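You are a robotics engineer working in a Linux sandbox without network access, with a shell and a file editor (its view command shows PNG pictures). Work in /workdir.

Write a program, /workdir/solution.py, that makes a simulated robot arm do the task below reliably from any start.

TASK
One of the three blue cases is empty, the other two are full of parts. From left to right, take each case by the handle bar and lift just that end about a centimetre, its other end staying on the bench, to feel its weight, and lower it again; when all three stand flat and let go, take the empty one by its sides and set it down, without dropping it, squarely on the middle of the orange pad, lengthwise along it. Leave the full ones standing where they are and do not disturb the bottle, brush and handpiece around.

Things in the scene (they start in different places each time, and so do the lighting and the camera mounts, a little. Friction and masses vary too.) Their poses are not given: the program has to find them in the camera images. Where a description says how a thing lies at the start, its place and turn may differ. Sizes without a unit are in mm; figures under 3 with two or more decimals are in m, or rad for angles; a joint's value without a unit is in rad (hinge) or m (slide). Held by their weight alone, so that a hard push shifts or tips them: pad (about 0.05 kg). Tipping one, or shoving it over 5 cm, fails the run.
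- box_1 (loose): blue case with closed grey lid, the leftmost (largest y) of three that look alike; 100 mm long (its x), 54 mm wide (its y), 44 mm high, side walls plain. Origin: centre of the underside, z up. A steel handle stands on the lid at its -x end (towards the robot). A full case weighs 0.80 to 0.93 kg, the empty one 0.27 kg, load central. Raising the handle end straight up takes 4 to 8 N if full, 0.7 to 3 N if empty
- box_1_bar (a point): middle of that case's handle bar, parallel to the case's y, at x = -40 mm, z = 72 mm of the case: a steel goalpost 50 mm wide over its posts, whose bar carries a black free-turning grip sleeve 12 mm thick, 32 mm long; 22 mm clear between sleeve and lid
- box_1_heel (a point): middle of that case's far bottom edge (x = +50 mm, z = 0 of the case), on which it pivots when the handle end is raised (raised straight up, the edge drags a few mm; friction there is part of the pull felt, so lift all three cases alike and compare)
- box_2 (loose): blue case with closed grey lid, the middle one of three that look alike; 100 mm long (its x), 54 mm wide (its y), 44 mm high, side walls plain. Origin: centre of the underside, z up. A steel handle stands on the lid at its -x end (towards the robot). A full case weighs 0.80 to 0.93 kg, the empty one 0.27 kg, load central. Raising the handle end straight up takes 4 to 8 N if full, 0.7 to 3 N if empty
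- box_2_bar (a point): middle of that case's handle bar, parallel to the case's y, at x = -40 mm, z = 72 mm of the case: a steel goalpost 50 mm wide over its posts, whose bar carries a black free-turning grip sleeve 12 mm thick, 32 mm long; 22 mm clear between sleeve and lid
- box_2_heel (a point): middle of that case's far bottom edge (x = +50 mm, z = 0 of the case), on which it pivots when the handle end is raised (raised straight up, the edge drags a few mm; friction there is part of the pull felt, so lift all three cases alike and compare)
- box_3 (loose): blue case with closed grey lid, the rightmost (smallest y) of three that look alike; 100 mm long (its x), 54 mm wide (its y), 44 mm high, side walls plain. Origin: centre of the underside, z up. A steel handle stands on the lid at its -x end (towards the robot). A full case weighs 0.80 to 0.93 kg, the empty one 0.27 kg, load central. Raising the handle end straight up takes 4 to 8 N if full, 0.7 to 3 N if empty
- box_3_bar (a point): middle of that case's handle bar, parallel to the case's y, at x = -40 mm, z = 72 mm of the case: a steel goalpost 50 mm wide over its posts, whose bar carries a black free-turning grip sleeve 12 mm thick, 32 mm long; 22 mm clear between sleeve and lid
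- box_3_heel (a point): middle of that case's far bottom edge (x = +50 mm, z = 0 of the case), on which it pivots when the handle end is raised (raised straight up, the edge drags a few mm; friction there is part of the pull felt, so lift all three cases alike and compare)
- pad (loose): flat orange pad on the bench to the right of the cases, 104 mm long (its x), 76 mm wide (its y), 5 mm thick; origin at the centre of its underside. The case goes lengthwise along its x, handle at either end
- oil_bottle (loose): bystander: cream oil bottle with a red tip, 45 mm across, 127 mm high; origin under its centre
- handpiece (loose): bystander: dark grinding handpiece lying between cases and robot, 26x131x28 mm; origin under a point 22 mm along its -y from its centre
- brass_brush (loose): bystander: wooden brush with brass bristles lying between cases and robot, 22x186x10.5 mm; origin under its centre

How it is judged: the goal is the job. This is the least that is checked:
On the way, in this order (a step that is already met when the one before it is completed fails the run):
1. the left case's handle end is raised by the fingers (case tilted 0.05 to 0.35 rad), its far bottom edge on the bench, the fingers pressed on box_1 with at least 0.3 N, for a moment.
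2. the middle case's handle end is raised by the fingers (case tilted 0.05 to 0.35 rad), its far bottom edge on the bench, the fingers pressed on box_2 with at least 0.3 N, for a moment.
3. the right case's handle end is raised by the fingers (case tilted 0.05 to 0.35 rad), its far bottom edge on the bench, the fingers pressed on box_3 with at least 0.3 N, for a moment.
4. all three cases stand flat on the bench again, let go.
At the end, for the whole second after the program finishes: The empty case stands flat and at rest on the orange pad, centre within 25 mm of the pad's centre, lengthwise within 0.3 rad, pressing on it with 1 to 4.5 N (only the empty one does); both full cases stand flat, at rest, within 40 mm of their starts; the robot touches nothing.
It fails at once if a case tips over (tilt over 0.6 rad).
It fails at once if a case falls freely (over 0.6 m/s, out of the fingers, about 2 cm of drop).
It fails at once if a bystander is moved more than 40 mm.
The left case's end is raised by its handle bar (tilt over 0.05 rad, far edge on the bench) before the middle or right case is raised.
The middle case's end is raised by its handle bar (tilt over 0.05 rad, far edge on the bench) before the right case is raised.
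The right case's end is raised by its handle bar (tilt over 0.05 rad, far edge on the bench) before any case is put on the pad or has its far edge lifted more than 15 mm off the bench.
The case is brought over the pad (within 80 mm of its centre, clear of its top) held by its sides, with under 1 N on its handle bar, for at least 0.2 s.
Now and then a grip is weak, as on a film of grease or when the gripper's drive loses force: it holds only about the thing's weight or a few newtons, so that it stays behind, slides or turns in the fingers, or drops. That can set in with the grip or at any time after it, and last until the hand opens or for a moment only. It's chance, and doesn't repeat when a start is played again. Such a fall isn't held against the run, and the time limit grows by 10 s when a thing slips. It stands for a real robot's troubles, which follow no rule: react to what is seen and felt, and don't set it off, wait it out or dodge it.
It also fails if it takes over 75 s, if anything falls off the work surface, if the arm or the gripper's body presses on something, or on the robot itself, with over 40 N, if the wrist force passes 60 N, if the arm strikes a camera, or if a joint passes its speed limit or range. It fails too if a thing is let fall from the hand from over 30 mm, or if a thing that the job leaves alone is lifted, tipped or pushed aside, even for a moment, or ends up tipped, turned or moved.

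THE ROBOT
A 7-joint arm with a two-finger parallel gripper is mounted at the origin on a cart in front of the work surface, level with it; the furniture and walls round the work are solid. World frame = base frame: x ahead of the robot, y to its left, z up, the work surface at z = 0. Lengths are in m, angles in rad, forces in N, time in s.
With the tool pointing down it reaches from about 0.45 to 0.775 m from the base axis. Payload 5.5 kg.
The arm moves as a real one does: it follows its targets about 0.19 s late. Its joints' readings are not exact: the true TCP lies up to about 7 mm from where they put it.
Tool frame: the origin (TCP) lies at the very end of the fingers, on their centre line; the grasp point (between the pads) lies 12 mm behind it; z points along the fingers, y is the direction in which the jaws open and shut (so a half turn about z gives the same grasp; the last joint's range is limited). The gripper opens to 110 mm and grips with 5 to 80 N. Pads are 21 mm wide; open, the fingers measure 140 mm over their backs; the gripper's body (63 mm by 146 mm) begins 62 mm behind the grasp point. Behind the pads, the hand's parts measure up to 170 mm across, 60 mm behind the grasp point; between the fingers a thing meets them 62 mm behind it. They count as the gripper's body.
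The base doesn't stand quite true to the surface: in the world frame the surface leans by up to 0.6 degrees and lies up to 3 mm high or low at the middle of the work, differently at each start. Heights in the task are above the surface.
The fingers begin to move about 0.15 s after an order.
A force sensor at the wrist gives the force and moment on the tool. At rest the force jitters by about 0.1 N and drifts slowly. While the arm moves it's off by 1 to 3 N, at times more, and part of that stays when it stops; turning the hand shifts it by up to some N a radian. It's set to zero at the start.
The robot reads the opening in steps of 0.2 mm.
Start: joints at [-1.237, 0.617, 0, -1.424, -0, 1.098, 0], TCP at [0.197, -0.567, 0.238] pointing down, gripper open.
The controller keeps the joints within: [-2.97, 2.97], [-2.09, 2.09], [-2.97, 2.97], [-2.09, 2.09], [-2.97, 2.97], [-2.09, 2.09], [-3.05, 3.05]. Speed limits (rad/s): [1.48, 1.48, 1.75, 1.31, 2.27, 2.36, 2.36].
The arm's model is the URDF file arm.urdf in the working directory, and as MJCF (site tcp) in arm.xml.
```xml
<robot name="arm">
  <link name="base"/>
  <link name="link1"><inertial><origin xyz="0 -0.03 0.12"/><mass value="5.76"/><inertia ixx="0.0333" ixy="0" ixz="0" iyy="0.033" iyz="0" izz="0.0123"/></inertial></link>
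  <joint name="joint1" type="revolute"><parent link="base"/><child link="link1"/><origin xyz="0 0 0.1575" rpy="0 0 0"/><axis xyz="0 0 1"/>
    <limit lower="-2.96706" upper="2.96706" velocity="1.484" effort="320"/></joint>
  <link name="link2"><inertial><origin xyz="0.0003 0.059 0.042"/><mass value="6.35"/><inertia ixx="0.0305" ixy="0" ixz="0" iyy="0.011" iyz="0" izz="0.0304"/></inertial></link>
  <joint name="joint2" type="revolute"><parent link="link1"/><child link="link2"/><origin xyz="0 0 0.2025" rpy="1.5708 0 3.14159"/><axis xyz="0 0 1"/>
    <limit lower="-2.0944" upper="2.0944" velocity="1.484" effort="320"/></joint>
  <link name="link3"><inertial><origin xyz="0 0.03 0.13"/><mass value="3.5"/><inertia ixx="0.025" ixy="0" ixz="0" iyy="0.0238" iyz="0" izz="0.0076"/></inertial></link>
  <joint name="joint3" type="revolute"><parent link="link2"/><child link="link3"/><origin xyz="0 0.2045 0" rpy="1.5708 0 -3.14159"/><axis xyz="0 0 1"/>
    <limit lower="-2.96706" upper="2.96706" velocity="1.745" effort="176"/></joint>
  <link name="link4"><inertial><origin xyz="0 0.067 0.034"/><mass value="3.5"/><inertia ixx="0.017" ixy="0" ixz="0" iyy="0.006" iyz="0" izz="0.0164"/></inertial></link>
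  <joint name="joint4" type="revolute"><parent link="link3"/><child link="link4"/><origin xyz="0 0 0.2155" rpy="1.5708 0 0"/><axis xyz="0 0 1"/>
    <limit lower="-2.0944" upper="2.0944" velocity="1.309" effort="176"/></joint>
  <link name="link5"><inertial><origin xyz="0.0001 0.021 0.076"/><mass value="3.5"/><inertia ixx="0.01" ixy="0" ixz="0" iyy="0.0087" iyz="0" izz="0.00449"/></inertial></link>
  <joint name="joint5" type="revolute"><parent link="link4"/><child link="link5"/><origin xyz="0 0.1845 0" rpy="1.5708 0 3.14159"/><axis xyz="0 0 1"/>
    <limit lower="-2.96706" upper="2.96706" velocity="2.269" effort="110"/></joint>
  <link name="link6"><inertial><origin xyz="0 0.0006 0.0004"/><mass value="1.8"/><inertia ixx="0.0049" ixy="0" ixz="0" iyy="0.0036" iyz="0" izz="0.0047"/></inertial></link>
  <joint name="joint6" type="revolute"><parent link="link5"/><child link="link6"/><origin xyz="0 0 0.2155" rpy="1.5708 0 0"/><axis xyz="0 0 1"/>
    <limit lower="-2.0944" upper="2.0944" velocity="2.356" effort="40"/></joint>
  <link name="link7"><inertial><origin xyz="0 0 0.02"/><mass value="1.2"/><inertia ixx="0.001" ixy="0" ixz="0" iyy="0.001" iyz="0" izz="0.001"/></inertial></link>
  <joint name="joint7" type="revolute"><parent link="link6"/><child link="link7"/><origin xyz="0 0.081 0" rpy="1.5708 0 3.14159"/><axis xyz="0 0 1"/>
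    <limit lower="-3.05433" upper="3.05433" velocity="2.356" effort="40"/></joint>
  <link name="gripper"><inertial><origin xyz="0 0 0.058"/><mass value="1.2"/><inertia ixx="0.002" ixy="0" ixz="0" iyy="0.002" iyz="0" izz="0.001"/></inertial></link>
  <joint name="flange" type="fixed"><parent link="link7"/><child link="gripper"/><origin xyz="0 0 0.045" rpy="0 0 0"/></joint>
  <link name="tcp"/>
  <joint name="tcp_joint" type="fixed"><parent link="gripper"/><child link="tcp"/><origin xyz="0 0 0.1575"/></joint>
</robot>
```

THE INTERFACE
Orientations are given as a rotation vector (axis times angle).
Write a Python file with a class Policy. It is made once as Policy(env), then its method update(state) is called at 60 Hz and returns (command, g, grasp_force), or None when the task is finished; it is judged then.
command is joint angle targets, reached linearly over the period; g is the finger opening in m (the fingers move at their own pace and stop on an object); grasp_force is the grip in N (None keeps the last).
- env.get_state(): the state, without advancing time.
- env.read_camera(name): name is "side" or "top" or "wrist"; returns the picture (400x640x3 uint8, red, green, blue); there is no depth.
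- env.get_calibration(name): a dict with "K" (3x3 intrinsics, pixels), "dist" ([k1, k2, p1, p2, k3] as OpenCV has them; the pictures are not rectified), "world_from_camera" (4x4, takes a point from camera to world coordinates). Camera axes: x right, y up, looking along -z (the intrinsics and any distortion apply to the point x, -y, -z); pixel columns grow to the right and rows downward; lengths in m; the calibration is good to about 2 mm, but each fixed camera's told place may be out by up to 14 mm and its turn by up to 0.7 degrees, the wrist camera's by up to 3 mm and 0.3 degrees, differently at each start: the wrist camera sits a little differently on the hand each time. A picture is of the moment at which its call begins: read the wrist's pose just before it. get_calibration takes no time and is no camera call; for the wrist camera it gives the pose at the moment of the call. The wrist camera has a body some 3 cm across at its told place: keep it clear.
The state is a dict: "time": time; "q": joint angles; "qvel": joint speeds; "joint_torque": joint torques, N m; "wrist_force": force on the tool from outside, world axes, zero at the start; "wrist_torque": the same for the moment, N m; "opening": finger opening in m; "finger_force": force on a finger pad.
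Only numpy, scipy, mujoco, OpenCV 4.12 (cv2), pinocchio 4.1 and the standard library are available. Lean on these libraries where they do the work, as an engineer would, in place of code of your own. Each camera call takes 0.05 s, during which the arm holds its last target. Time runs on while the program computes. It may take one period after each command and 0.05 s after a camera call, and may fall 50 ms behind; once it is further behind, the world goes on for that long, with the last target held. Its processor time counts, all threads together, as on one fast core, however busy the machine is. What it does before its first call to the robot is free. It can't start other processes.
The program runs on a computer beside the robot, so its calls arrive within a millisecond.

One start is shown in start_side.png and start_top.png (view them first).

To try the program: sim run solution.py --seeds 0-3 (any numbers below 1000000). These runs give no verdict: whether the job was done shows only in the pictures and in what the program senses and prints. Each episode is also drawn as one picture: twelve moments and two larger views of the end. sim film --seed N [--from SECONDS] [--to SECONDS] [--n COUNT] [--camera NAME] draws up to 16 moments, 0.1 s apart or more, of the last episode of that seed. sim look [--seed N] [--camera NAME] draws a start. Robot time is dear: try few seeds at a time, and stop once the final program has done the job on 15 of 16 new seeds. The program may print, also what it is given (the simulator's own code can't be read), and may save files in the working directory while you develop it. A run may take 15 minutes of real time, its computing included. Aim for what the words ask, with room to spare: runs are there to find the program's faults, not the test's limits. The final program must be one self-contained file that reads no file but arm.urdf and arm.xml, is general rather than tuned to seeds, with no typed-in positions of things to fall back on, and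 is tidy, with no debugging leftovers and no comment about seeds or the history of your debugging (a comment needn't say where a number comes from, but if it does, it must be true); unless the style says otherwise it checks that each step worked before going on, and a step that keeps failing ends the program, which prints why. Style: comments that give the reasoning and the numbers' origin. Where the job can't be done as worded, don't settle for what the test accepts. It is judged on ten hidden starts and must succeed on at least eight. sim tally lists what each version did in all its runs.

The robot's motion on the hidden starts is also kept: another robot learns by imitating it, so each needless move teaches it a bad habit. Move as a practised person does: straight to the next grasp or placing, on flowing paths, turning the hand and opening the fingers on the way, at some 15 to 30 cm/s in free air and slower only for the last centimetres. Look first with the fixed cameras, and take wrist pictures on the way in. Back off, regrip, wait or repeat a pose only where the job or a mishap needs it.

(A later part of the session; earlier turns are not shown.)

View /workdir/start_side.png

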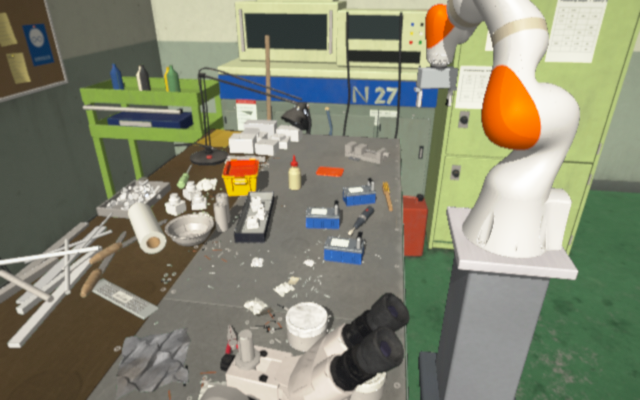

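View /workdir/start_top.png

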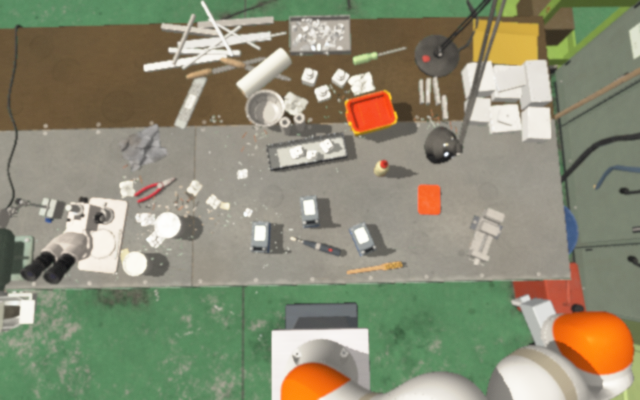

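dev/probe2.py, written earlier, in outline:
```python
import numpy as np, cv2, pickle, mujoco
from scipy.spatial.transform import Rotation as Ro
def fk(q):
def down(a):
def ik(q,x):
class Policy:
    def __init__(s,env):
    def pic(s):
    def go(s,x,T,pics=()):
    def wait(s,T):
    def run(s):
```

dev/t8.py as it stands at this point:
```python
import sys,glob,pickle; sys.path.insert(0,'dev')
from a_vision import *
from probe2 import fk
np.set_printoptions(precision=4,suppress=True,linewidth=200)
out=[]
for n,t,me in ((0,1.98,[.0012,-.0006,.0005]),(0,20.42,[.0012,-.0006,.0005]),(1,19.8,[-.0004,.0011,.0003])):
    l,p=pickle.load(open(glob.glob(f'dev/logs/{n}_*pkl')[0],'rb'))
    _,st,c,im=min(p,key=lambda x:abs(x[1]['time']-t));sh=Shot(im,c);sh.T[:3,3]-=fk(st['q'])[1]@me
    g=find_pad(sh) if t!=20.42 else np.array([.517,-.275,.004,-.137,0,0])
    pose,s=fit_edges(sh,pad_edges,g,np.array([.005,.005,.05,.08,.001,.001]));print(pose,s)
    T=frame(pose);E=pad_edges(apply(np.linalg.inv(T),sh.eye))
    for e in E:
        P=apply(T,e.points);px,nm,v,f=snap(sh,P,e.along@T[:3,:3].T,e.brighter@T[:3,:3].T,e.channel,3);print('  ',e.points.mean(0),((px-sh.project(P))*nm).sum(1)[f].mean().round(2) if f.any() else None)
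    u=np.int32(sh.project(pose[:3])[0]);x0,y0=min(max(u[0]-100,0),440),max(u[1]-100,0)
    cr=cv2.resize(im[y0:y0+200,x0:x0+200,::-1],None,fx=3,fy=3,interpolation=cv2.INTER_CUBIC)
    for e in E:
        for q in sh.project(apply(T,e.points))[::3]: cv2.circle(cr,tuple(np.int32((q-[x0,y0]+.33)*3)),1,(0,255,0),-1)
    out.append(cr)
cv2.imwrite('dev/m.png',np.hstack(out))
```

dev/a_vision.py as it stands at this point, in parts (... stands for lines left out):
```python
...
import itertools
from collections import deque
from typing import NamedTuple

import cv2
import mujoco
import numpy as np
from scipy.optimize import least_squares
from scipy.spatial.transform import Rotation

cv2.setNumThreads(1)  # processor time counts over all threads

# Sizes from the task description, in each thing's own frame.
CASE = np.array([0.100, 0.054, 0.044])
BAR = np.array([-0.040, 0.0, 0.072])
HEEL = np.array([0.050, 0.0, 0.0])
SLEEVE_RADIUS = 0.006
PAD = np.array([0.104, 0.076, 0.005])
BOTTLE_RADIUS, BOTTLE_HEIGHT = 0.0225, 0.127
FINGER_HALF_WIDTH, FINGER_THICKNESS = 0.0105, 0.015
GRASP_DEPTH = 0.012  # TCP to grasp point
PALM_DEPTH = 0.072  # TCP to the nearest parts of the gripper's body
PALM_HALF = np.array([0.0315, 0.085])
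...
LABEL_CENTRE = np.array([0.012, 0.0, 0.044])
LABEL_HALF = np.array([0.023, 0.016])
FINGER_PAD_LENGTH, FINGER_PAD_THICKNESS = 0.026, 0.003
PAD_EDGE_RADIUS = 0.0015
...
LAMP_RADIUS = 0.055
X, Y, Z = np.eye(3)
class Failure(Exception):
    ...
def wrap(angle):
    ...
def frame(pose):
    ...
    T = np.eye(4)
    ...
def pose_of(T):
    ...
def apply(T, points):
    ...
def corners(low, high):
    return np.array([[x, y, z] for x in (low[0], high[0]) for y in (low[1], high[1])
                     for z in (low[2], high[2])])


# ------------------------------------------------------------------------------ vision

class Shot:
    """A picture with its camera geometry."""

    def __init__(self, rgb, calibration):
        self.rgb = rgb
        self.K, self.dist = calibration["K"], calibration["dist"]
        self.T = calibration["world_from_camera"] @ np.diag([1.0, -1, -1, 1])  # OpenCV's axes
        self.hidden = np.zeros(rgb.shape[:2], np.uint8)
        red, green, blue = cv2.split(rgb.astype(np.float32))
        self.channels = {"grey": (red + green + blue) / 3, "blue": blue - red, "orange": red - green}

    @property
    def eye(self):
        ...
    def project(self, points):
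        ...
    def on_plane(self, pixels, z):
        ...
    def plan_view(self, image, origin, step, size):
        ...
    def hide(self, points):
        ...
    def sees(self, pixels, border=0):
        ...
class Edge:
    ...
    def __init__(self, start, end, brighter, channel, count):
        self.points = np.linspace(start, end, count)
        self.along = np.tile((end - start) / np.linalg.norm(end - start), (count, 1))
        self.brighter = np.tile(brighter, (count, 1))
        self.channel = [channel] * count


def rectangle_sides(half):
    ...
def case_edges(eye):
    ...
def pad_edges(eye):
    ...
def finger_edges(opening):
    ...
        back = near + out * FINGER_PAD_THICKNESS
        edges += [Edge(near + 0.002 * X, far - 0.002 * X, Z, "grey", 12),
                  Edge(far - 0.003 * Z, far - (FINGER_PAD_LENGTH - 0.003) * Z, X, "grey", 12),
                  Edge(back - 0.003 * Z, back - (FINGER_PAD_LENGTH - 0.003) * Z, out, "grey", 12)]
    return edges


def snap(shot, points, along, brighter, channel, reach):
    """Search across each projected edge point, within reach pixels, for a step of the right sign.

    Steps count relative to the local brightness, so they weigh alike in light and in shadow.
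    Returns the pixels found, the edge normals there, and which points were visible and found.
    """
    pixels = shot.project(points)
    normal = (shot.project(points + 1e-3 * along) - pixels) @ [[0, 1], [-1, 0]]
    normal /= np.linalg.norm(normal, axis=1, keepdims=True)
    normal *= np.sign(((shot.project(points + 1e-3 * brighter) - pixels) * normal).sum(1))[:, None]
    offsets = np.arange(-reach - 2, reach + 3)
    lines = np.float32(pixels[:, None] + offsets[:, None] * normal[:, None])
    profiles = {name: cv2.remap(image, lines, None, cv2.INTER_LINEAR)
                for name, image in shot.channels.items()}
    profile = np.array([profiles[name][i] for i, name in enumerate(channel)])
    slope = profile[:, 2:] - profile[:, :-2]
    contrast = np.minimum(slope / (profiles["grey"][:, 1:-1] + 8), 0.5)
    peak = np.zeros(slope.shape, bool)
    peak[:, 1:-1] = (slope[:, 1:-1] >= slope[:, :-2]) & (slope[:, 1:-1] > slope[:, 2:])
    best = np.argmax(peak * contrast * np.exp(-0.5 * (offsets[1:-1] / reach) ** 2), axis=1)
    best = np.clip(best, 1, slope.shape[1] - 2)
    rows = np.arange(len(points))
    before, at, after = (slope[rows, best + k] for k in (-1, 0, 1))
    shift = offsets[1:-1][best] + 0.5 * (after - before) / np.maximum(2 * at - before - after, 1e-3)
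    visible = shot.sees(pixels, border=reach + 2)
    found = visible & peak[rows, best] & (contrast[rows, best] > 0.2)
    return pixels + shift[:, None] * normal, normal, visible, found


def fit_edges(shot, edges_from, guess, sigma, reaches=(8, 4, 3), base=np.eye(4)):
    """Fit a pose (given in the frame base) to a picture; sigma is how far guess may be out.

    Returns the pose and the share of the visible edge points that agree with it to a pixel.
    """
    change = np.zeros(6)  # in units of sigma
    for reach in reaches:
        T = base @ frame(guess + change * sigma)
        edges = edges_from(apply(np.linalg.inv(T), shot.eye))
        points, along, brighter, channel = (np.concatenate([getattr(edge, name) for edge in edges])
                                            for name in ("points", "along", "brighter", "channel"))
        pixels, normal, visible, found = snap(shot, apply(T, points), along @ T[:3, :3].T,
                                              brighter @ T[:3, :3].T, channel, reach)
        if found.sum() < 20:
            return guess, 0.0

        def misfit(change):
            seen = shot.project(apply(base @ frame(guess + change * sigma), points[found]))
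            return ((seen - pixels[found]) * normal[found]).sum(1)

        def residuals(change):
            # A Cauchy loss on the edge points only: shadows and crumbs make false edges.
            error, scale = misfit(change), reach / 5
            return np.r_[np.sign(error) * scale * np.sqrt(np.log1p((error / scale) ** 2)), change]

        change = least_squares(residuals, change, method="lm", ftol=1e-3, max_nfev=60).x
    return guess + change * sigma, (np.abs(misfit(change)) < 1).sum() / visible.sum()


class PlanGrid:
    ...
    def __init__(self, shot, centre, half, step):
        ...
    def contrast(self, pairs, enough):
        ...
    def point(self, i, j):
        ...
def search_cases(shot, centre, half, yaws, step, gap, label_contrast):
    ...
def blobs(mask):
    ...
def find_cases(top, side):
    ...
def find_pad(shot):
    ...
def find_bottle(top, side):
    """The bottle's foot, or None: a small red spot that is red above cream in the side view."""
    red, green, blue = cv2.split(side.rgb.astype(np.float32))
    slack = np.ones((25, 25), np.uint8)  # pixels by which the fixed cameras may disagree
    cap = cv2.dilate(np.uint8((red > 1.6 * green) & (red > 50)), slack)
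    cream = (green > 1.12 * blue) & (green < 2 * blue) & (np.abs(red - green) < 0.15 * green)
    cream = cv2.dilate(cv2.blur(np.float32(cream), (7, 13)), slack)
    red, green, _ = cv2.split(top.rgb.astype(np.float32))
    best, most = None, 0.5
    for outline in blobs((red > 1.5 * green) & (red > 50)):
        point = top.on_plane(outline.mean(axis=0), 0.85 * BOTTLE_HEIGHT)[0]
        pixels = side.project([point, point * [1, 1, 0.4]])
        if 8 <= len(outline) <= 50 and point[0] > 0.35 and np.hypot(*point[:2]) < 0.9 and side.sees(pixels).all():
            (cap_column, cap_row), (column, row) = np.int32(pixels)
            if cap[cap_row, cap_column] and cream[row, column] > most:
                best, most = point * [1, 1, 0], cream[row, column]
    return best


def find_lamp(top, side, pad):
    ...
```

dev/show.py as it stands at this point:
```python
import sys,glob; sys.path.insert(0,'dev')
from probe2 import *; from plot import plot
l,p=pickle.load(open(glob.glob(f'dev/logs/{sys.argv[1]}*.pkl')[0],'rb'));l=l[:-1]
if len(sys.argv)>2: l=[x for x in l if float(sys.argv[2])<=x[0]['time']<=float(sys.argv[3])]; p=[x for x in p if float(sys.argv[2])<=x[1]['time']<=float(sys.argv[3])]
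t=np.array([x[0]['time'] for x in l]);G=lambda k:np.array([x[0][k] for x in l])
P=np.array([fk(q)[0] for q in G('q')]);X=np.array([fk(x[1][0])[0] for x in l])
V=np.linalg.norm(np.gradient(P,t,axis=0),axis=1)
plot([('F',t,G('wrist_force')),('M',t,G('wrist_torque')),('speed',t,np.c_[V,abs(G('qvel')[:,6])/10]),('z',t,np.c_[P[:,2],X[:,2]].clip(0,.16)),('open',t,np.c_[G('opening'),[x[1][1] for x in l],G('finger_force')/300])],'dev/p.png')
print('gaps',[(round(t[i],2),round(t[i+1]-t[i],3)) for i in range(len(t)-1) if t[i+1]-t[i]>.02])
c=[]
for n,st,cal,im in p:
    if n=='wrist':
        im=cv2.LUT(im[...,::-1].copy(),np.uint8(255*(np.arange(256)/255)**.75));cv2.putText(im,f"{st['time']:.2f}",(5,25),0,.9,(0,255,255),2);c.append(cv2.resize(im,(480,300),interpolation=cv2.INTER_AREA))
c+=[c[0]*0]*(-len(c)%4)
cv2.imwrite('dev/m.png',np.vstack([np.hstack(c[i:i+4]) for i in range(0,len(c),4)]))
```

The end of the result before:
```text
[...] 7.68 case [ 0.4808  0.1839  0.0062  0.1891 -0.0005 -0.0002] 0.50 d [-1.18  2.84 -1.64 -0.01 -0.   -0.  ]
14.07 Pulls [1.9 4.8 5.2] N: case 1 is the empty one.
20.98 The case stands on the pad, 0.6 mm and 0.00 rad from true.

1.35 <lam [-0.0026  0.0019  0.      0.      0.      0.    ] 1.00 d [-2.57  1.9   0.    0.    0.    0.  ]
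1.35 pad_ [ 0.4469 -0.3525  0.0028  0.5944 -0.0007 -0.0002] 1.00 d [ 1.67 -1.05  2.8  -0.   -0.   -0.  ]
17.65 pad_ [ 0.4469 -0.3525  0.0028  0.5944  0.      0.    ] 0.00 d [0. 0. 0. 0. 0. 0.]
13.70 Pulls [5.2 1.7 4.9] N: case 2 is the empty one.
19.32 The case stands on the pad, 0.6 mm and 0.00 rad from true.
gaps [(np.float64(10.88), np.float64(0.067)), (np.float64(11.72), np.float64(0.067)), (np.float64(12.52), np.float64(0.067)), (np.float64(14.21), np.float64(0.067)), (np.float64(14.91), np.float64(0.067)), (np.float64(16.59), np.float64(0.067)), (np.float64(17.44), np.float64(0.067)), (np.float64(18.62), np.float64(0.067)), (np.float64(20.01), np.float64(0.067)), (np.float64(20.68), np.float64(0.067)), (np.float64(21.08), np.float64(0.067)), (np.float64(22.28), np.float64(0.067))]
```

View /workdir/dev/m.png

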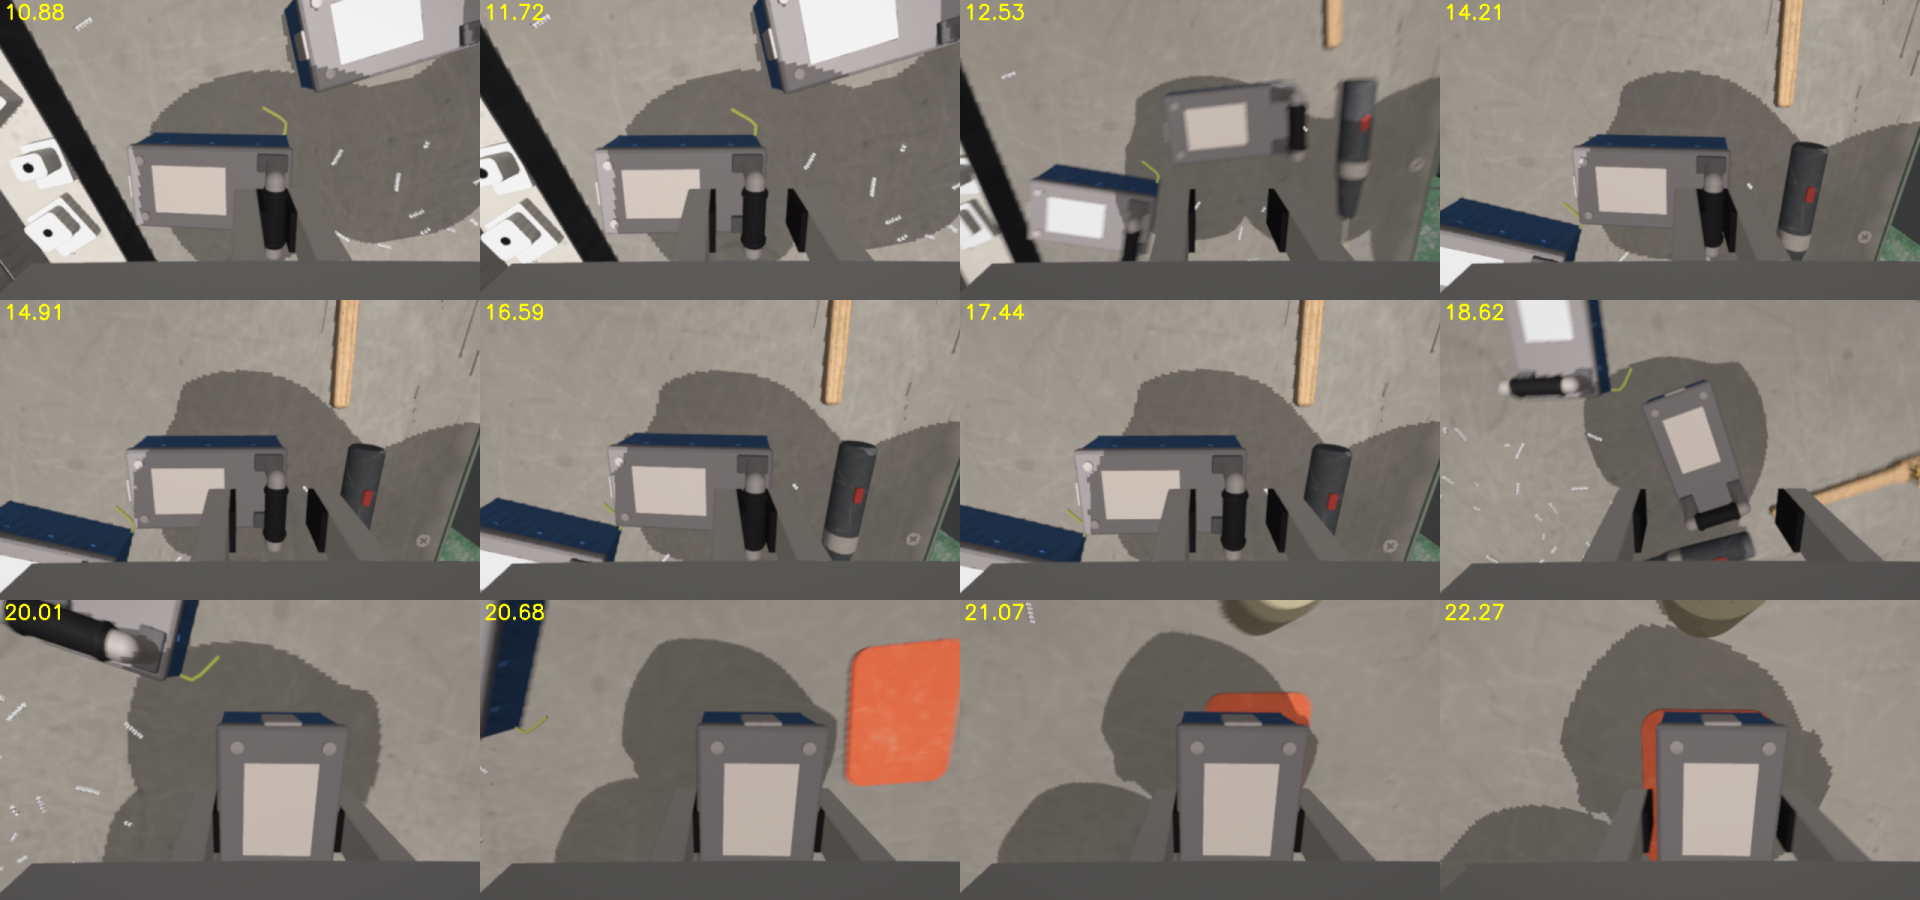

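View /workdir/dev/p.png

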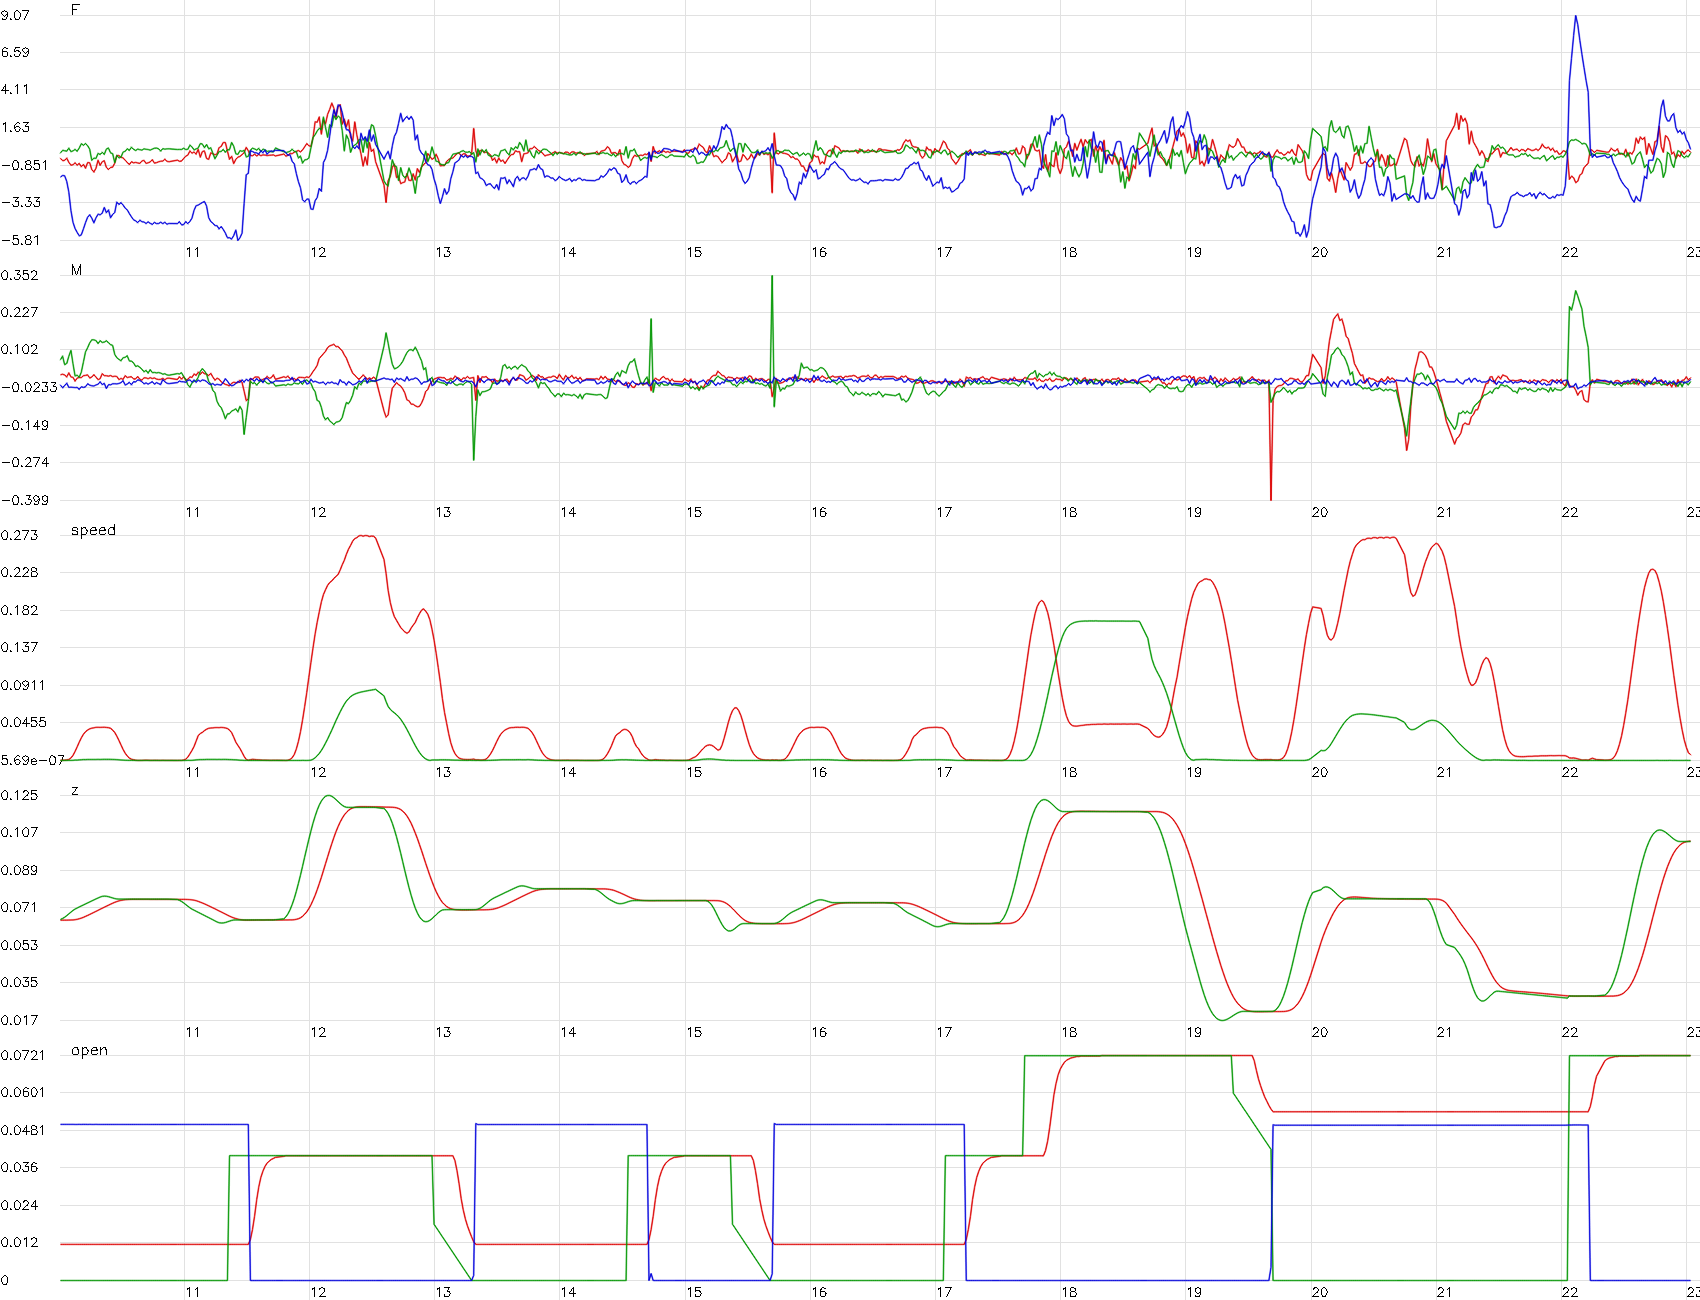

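```bash
cd /workdir; cat > dev/t9.py <<'E'
import sys,glob,pickle; sys.path.insert(0,'dev')
from a_vision import *
from probe2 import fk
np.set_printoptions(precision=0,suppress=True,linewidth=220)
out=[]
for n,t,me,pose in ((9,8.36,[-.0011,.001,.0025],[0.6217,0.0528,0.0066,-0.1944,-.004,.003]),(9,12.53,[-.0011,.001,.0025],[0.5040,-0.0258,0.0055,0.096,-0.002,0]),(8,8.07,[.0005,-.0001,.0041],None)):
    l,p=pickle.load(open(glob.glob(f'dev/logs/{n}_*pkl')[0],'rb'))
    _,st,c,im=min(p,key=lambda x:abs(x[1]['time']-t));sh=Shot(im,c);sh.T[:3,3]-=fk(st['q'])[1]@me
    if pose is None: pose=[0.5117,0.1048,0.0054,0.1334,0,0]
    T=frame(np.array(pose));E=case_edges(apply(np.linalg.inv(T),sh.eye))
    A=np.eye(4);A[:3,3],A[:3,:3]=fk(st['q']);B=np.eye(4);B[:3,3],B[:3,:3]=fk(st['q']+st['qvel']*.01)
    for e in E[:4]:
        P=apply(T,e.points);u=sh.project(P);nm=(sh.project(P+1e-3*e.along@T[:3,:3].T)-u)@[[0,1],[-1,0]];nm/=np.linalg.norm(nm,axis=1)[:,None]
        flow=((sh.project(apply(A@np.linalg.inv(B),P))-u)*nm).sum(1).mean()
        pr=cv2.remap(sh.channels['grey'],np.float32(u[:,None]+np.arange(-12,13)[:,None]*nm[:,None]),None,cv2.INTER_LINEAR).mean(0);print(f'flow/10ms {flow:5.1f}',np.diff(pr))
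    u=np.int32(sh.project(np.array(pose[:3])+[0,0,.044])[0]);x0,y0=min(max(u[0]-120,0),400),max(u[1]-80,0)
    cr=cv2.resize(im[y0:y0+160,x0:x0+240,::-1],None,fx=2.7,fy=2.7,interpolation=cv2.INTER_CUBIC);out.append(cr);print()
cv2.imwrite('dev/m.png',np.hstack(out))
E
python3 dev/t9.py; sed -n 1,16p dev/logs/8_*.txt
```

View /workdir/dev/m.png

```text
flow/10ms  -3.2 [ -0.   0.  -0.  -0.  -0.  -0.  -0.  -0.  -1.  -4.  -8. -11. -12. -13. -14. -13.  -8.  -2.  -0.  -0.  -0.  -1.  -0.   1.]
flow/10ms  -3.1 [ 1.  1.  1.  1.  1.  0.  0.  1.  3. 10. 14. 14. 14. 12. 11.  8.  4.  1.  0.  1.  1.  1.  1.  1.]
flow/10ms  -3.8 [ 3.  3.  1.  0.  0. -0.  1.  1.  1.  0.  2.  8. 13. 13. 12. 11. 10.  9.  8.  4.  2.  0.  0.  0.]
flow/10ms  -4.2 [ -0.   0.  -0.  -0.  -0.  -0.   0.  -0.   0.  -0.  -1.  -4.  -7.  -7.  -9.  -8. -11. -10. -11. -10.  -3.   0.   0.   0.]

flow/10ms   3.7 [ -0.   0.  -1.  -4.  -7.  -8. -10. -10. -12. -12. -13.  -8.  -2.   0.  -0.   0.   0.   0.  -0.  -0.  -0.   0.  -0.   0.]
flow/10ms   3.8 [ 0. -0.  0.  3.  9. 12. 12. 11. 10. 10.  8.  8.  3.  0.  0.  0.  0. -0. -0.  0. -0.  0.  0.  0.]
flow/10ms  -2.3 [ 3.  1.  1.  0.  0. -0.  0.  0.  0.  0.  1.  5. 14. 18. 16. 14. 11.  5.  1.  0.  0.  0.  0.  0.]
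flow/10ms  -2.5 [  0.   0.   0.  -0.   0.   0.  -0.  -0.   0.  -0.  -1.  -6. -11. -14. -15. -16. -14.  -7.  -2.  -0.   0.   0.  -0.   0.]

flow/10ms   0.8 [  0.   0.  -0.   0.   0.   0.  -0.  -0.   0.  -2. -12. -23. -22.  -8.  -1.  -0.   0.   0.  -0.   0.  -0.  -0.  -0.  -0.]
flow/10ms   0.8 [-0.  0.  0. -0.  0. -0.  0.  0.  0.  1.  8. 24. 24. 10.  2. -0.  0.  0. -0. -0.  0. -0.  0.  0.]
flow/10ms  -4.8 [ 0. -0. -0.  0.  0.  0.  1.  4. 10. 11. 11. 10.  9.  7.  4.  1.  0.  0. -0.  0.  0.  0.  0. -0.]
flow/10ms  -5.3 [  0.   0.   0.  -0.   0.  -0.  -2.  -5.  -8.  -9. -10. -10. -11. -10.  -4.  -1.  -0.   0.  -0.  -0.   0.  -0.   0.   0.]

1.35 <lam [ 0.0005 -0.0001  0.0041 -0.     -0.     -0.    ] 1.00 d [ 0.54 -0.08  4.07 -0.   -0.   -0.  ]
1.35 pad_ [ 0.5247 -0.3333  0.     -0.0315  0.      0.    ] 0.00 d [0. 0. 0. 0. 0. 0.]
1.35 pad_ [ 0.5316 -0.3539  0.0071 -0.1069 -0.0012 -0.0004] 1.00 d [-1.93 -1.18  7.08 -0.   -0.   -0.  ]
4.18 case [ 0.5082  0.3553  0.0047  0.3767  0.0013 -0.0005] 1.00 d [-2.76  1.9  -2.41 -0.02  0.   -0.  ]
6.07 case [ 0.509   0.3551  0.0104  0.3772  0.1145 -0.0025] 0.97 d [ 0.46 -0.3  -0.14  0.   -0.   -0.  ]
6.07 TILT 0.1145
6.92 case [ 0.5085  0.355   0.0045  0.3772 -0.0011 -0.0017] 1.00 d [ 0.3  -0.29 -0.21  0.   -0.   -0.  ]
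8.07 case [ 0.5116  0.1057  0.0053  0.1387 -0.0012  0.0011] 0.81 d [-2.64 -3.52  0.62 -0.06 -0.    0.  ]
8.07 case [ 0.5117  0.1048  0.0054  0.1334 -0.0008  0.0007] 0.81 d [ 0.98 -1.01  0.69  0.03 -0.    0.  ]
9.77 case [ 0.5121  0.1063  0.0112  0.1401  0.1163 -0.0021] 1.00 d [ 0.14  0.55  0.12  0.   -0.   -0.  ]
9.77 TILT 0.1173
10.62 case [ 0.5117  0.1064  0.0053  0.1413 -0.0024 -0.0001] 1.00 d [ 0.15  0.65  0.04  0.   -0.   -0.  ]
11.50 case [ 0.5749 -0.0607  0.0077 -0.0866 -0.0001  0.0006] 0.81 d [ 0.36  1.51  2.4   0.01 -0.    0.  ]
11.50 case [ 0.5749 -0.0607  0.0077 -0.0872 -0.      0.0008] 0.81 d [ 0.85 -0.97  2.42  0.01 -0.    0.  ]
13.20 case [ 0.5759 -0.0589  0.0122 -0.0845  0.1124 -0.0032] 1.00 d [ 0.64  1.84 -1.31  0.   -0.   -0.  ]
13.20 TILT 0.1063
```

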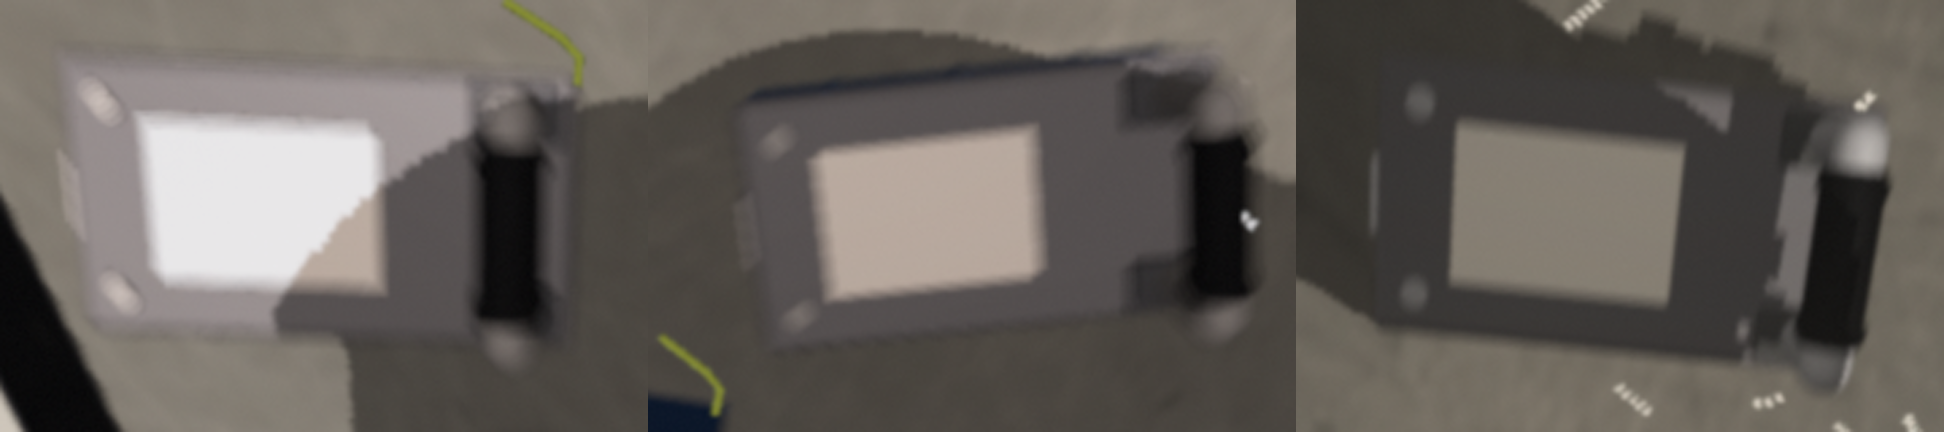

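```bash
cd /workdir; cp dev/a_vision.py dev/old_vision.py; python3 - <<'E'
def sub(s,a,b):
    assert s.count(a)==1,(s.count(a),a); return s.replace(a,b)
s=open('dev/a_vision.py').read()
s=sub(s,"from scipy.optimize","from scipy.ndimage import gaussian_filter1d\nfrom scipy.optimize")
s=sub(s,'''class Shot:
    """A picture with its camera geometry."""

    def __init__(self, rgb, calibration):
        self.rgb = rgb
''','''CHANNELS = {"grey": (1 / 3, 1 / 3, 1 / 3), "blue": (-1, 0, 1), "orange": (1, -1, 0)}  # mixes of R, G, B


class Shot:
    """A picture with its camera geometry; blur is the scale, in pixels, at which to seek edges."""

    def __init__(self, rgb, calibration, blur=1.0):
        self.rgb, self.blur = rgb.astype(np.float32), blur
''')
s=sub(s,'''        red, green, blue = cv2.split(rgb.astype(np.float32))
        self.channels = {"grey": (red + green + blue) / 3, "blue": blue - red, "orange": red - green}
''','''        self.channels = {name: cv2.transform(self.rgb, np.float32([mix])) for name, mix in CHANNELS.items()}
''')
s=s.replace("side.rgb.astype(np.float32)","side.rgb").replace("top.rgb.astype(np.float32)","top.rgb")
s=sub(s,"self.channel = [channel] * count","self.mix = np.tile(CHANNELS[channel], (count, 1))")
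a=s.index("    offsets = np.arange(-reach - 2");b=s.index("def fit_edges")
s=s[:a]+'''    rim = int(3 * shot.blur)  # extra samples for the filter
    offsets = np.arange(-reach - 1, reach + 2)
    span = np.arange(offsets[0] - rim, offsets[-1] + rim + 1)
    colours = cv2.remap(shot.rgb, np.float32(pixels[:, None] + span[:, None] * normal[:, None]), None,
                        cv2.INTER_LINEAR, borderMode=cv2.BORDER_REPLICATE)

    def filtered(profiles, order):
        return gaussian_filter1d(profiles, shot.blur, order=order)[:, rim:-rim]

    # Blur mixes light, not pixel values, so a step is placed on their squares (gamma of about 2).
    slope = filtered((colours ** 2 * mix[:, None]).sum(axis=2), 1)
    step = 2.5 * shot.blur * filtered((colours * mix[:, None]).sum(axis=2), 1)
    contrast = np.minimum(step / (filtered(colours.mean(axis=2), 0) + 8), 0.5)
    peak = (slope[:, 1:-1] >= slope[:, :-2]) & (slope[:, 1:-1] > slope[:, 2:])
    merit = peak * contrast[:, 1:-1]
    rows, best = np.arange(len(points)), np.argmax(merit * np.exp(-0.5 * (offsets[1:-1] / reach) ** 2), axis=1)
    before, at, after = (slope[rows, best + k] for k in range(3))
    shift = offsets[best + 1] + 0.5 * (after - before) / np.maximum(2 * at - before - after, 1e-3)
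    visible = shot.sees(pixels, border=reach + 2)
    return pixels + shift[:, None] * normal, normal, visible, visible & (merit[rows, best] > 0.15)


'''+s[b:]
s=s.replace("brighter, channel, reach)","brighter, mix, reach)").replace("points, along, brighter, channel = (","points, along, brighter, mix = (").replace('"brighter", "channel"))','"brighter", "mix"))').replace("brighter @ T[:3, :3].T, channel, reach)","brighter @ T[:3, :3].T, mix, reach)")
open('dev/a_vision.py','w').write(s)
E
cat > dev/t10.py <<'E'
import sys,glob,pickle,re; sys.path.insert(0,'dev')
import a_vision as V, old_vision as O
from a_vision import *
from probe2 import fk
np.set_printoptions(precision=1,suppress=True,linewidth=220,sign=' ')
ST=np.array([0.005, 0.005, 0.008, 0.08, 0.008, 0.008])
def Tq(q): T=np.eye(4);T[:3,3],T[:3,:3]=fk(q);return T
def mk(M,st,c,im,me,dt):
    T=Tq(st['q']-dt*st['qvel']);c=dict(c);c['world_from_camera']=T@np.linalg.inv(Tq(st['q']))@c['world_from_camera']
    v=np.linalg.norm(T[:3,3]-Tq(st['q']-(dt+.01)*st['qvel'])[:3,3])/.01
    sh=M.Shot(im,c,np.hypot(1,7*v)) if M is V else M.Shot(im,c)
    sh.T[:3,3]-=T[:3,:3]@me;h=T@np.diag([-1.,1,-1,1]);inner=st['opening']/2-.002
    for s in(1,-1): sh.hide(apply(h,corners((-.0125,s*inner,-.002),(.0125,s*(inner+.02),.072))))
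    sh.hide(apply(h,corners((*-PALM_HALF,.072),(*PALM_HALF,.072))));return sh,T
def run(M,dt,verbose):
  D=[];P=[]
  for n in range(1,12):
    f=glob.glob(f'dev/logs/{n}_*pkl')[0];l,p=pickle.load(open(f,'rb'));p=[x[1:] for x in p if x[0]=='wrist']
    notes={}
    for ln in open(f[:-3]+'txt'):
        m=re.match(r'(\S+) (case|pad_) \[(.*?)\] (\S+)',ln)
        if m and (float(m[4])>=notes.get((m[1],m[2]),(0,0))[1]): notes[m[1],m[2]]=(np.array(m[3].split(),float),float(m[4]))
        if 'TOUCH' in ln: touch=float(ln.split()[-1])
    st,c,im=p[0];sh,T=mk(M,st,c,im,np.zeros(3),dt);sh.hidden[:]=0
    me,s=M.fit_edges(sh,lambda e:M.finger_edges(st['opening']),np.zeros(6),np.repeat([.003,1e-4],3),(12,5,3),T);me=me[:3]
    rest={};mov=[];pads=[]
    for st,c,im in p:
        k=f"{st['time']:.2f}";sh,T=mk(M,st,c,im,me,dt)
        if (k,'pad_') in notes and notes[k,'pad_'][1]>.8: pads.append(M.fit_edges(sh,M.pad_edges,notes[k,'pad_'][0]*[1,1,1,1,0,0],ST))
        if (k,'case') not in notes: continue
        g=notes[k,'case'][0]
        if g[0]<.2 or g[4]>.05: continue
        pose,s=M.fit_edges(sh,M.case_edges,g*[1,1,1,1,0,0],ST)
        if abs(st['qvel']).max()<.03 and st['opening']<.05: rest[round(pose[1],2),len(rest)]=pose
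        elif abs(st['qvel']).max()>.1: mov.append((pose,s))
        elif st['opening']>.06: last=pose
    if verbose: print(n,'mount',me*1e3,s)
    for pose,s in mov:
        r=min(rest.values(),key=lambda r:np.linalg.norm(r[:2]-pose[:2]));d=np.r_[frame(r)[:3,:3].T@(pose-r)[:3]*1e3,(pose-r)[3]*100];D.append(np.r_[d,s*10])
        if verbose: print('    ',d,round(s,2))
    for pd,s in pads:
        P.append((pd[2]+.005-last[2])*1e3)
        if verbose: print('     pad-case',(pd[:3]+[0,0,.005]-last[:3])*1e3,round(s,2))
  D=np.array(D);print(M.__name__,dt,'mean',D.mean(0),'sd',D.std(0),'max',abs(D).max(0),'minshare',D[:,4].min(),'pad z',np.mean(P).round(1),np.std(P).round(1))
if __name__=='__main__':
  run(O,0,0);run(V,0,0);run(V,.01,0);run(V,.005,1)
E
python3 dev/t10.py
```

```text
old_vision 0 mean [-0.1 -0.1 -0.1  0.1  9.6] sd [ 0.6  0.8  1.7  0.4  1.2] max [  2.7   2.9   8.2   1.2  10. ] minshare 3.194444444444444 pad z -0.8 1.5
a_vision 0 mean [ 0.   0.1 -0.6 -0.   9.6] sd [ 0.6  0.6  0.7  0.4  0.5] max [  2.8   1.9   2.2   1.2  10. ] minshare 8.194444444444445 pad z -1.9 1.6
a_vision 0.01 mean [ 0.1  0.3 -0.5 -0.3  9.6] sd [ 0.9  2.3  0.8  0.6  0.5] max [  3.    3.4   2.2   2.1  10. ] minshare 8.055555555555555 pad z -2.0 1.5
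1 mount [-0.5  1.1  0.9] 0.9861111111111112
     [ 0.5 -0.8 -0.7 -0. ] 0.96
     [-0.2  1.4 -0.3 -0.5] 0.89
     [-0.5  1.3 -0.1  0.2] 0.99
     [ 1.4 -1.4  0.5 -0.4] 1.0
     pad-case [ 2.4  1.8 -5.4] 1.0
     pad-case [-0.3  1.9 -2. ] 1.0
2 mount [ 1.   1.1  0.3] 1.0
     [-0.  -1.1 -0.9  0.2] 0.92
     [ 0.6  1.3 -1.  -0.1] 1.0
     [ 0.1  1.4 -1.2 -0. ] 1.0
     [ 0.5 -1.6 -0.6 -0.3] 0.94
     pad-case [-0.7 -0.9 -1.3] 1.0
3 mount [-1.6  0.6  4.8] 1.0
     [-0.7 -1.5 -1.2  0.6] 0.84
     [-0.   1.8 -0.4  0.4] 0.89
     [ 0.3  1.9 -0.8 -0.3] 1.0
     [ 0.1 -0.4 -0.8 -1.2] 1.0
     pad-case [-0.5  1.  -1.6] 0.88
4 mount [ 0.9 -1.   1.7] 0.9803921568627451
     [-0.4 -1.  -1.3  0.1] 0.86
     [-0.1  1.7 -1.4 -0.7] 0.99
     [ 0.3  1.8 -0.8 -0.3] 1.0
     [ 0.1 -0.4 -2.2 -0.4] 1.0
     pad-case [  -5.7 -131.4   -3.8] 1.0
5 mount [-0.6  0.   0.8] 0.98
     [-0.7 -1.8  0.5  0.5] 0.87
     [-0.5  1.3 -0.1 -0.1] 0.81
     [-0.2  1.2 -0.4 -0.1] 1.0
     [ 0.   0.4 -1.  -0.7] 1.0
     pad-case [ 1.5 -0.6 -0.3] 1.0
     pad-case [-0.5  1.2 -0.9] 0.87
6 mount [ 0.1  1.   2.6] 1.0
     [-0.  -0.9 -0.1  0.1] 1.0
     [ 0.2  1.4 -0.4  0.2] 0.96
     [-0.3  1.3 -0.8  0. ] 0.97
     [ 2.3 -0.9 -0.  -0.9] 0.92
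     pad-case [ 0.8  1.2 -1.6] 1.0
     pad-case [-1.  -0.1 -4.6] 1.0
7 mount [ 1.8  1.6  2.8] 1.0
     [-0.3 -1.4  0.5  0.1] 0.89
     [-0.5  1.4 -0.8  0.1] 0.94
     [ 0.4  1.5 -0.6 -0. ] 0.99
     [ 0.  -0.9 -1.3 -0.4] 1.0
     pad-case [ 2.3 -1.3 -4. ] 1.0
     pad-case [ 1.4  0.9 -2.3] 1.0
8 mount [ 0.5 -0.1  4.5] 0.98
     [-0.2 -0.6  0.4 -0.2] 0.98
     [ 0.3  0.5 -0.9 -0.4] 1.0
     [-0.   0.3 -0.6 -0.2] 0.99
     [ 0.9  0.3 -0.7  0.1] 0.94
     pad-case [ 3.6 -0.7 -1.1] 1.0
     pad-case [ 0.7  0.6  0.7] 0.98
9 mount [-1.2  1.1  2.9] 1.0
     [-0.2  0.4 -0.3 -0.1] 1.0
     [-0.3 -0.8  1.6  0.3] 0.94
     [-1.7 -0.2 -1.1 -0.6] 0.94
     [ 0.4  1.2 -1.8  0.1] 1.0
     pad-case [ 1.   1.7 -0.8] 1.0
     pad-case [-0.9 -0.7 -1.6] 1.0
10 mount [-0.2  1.1  2.6] 1.0
     [-0.1 -1.   1.  -0.3] 1.0
     [ 0.6  1.  -0.5 -0.5] 0.99
     [-0.5  1.4 -0.7 -0.1] 0.97
     [ 1.  -1.1 -0.2 -0.7] 0.91
     pad-case [ 1.5 -1.3 -1.2] 1.0
     pad-case [-0.9  0.2 -1. ] 0.79
11 mount [-2.7  1.9  0.4] 1.0
     [-0.1 -0.4 -0.2  0.1] 0.97
     [ 0.1  0.7 -0.4  0.2] 1.0
     [ 0.2  1.  -0.8 -0.2] 0.97
     [ 0.6 -0.4 -1.2  0.2] 0.98
     pad-case [-0.3 -1.1 -1.7] 1.0
a_vision 0.005 mean [ 0.1  0.2 -0.6 -0.1  9.6] sd [ 0.6  1.1  0.7  0.4  0.5] max [  2.3   1.9   2.2   1.2  10. ] minshare 8.055555555555555 pad z -1.9 1.5
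```

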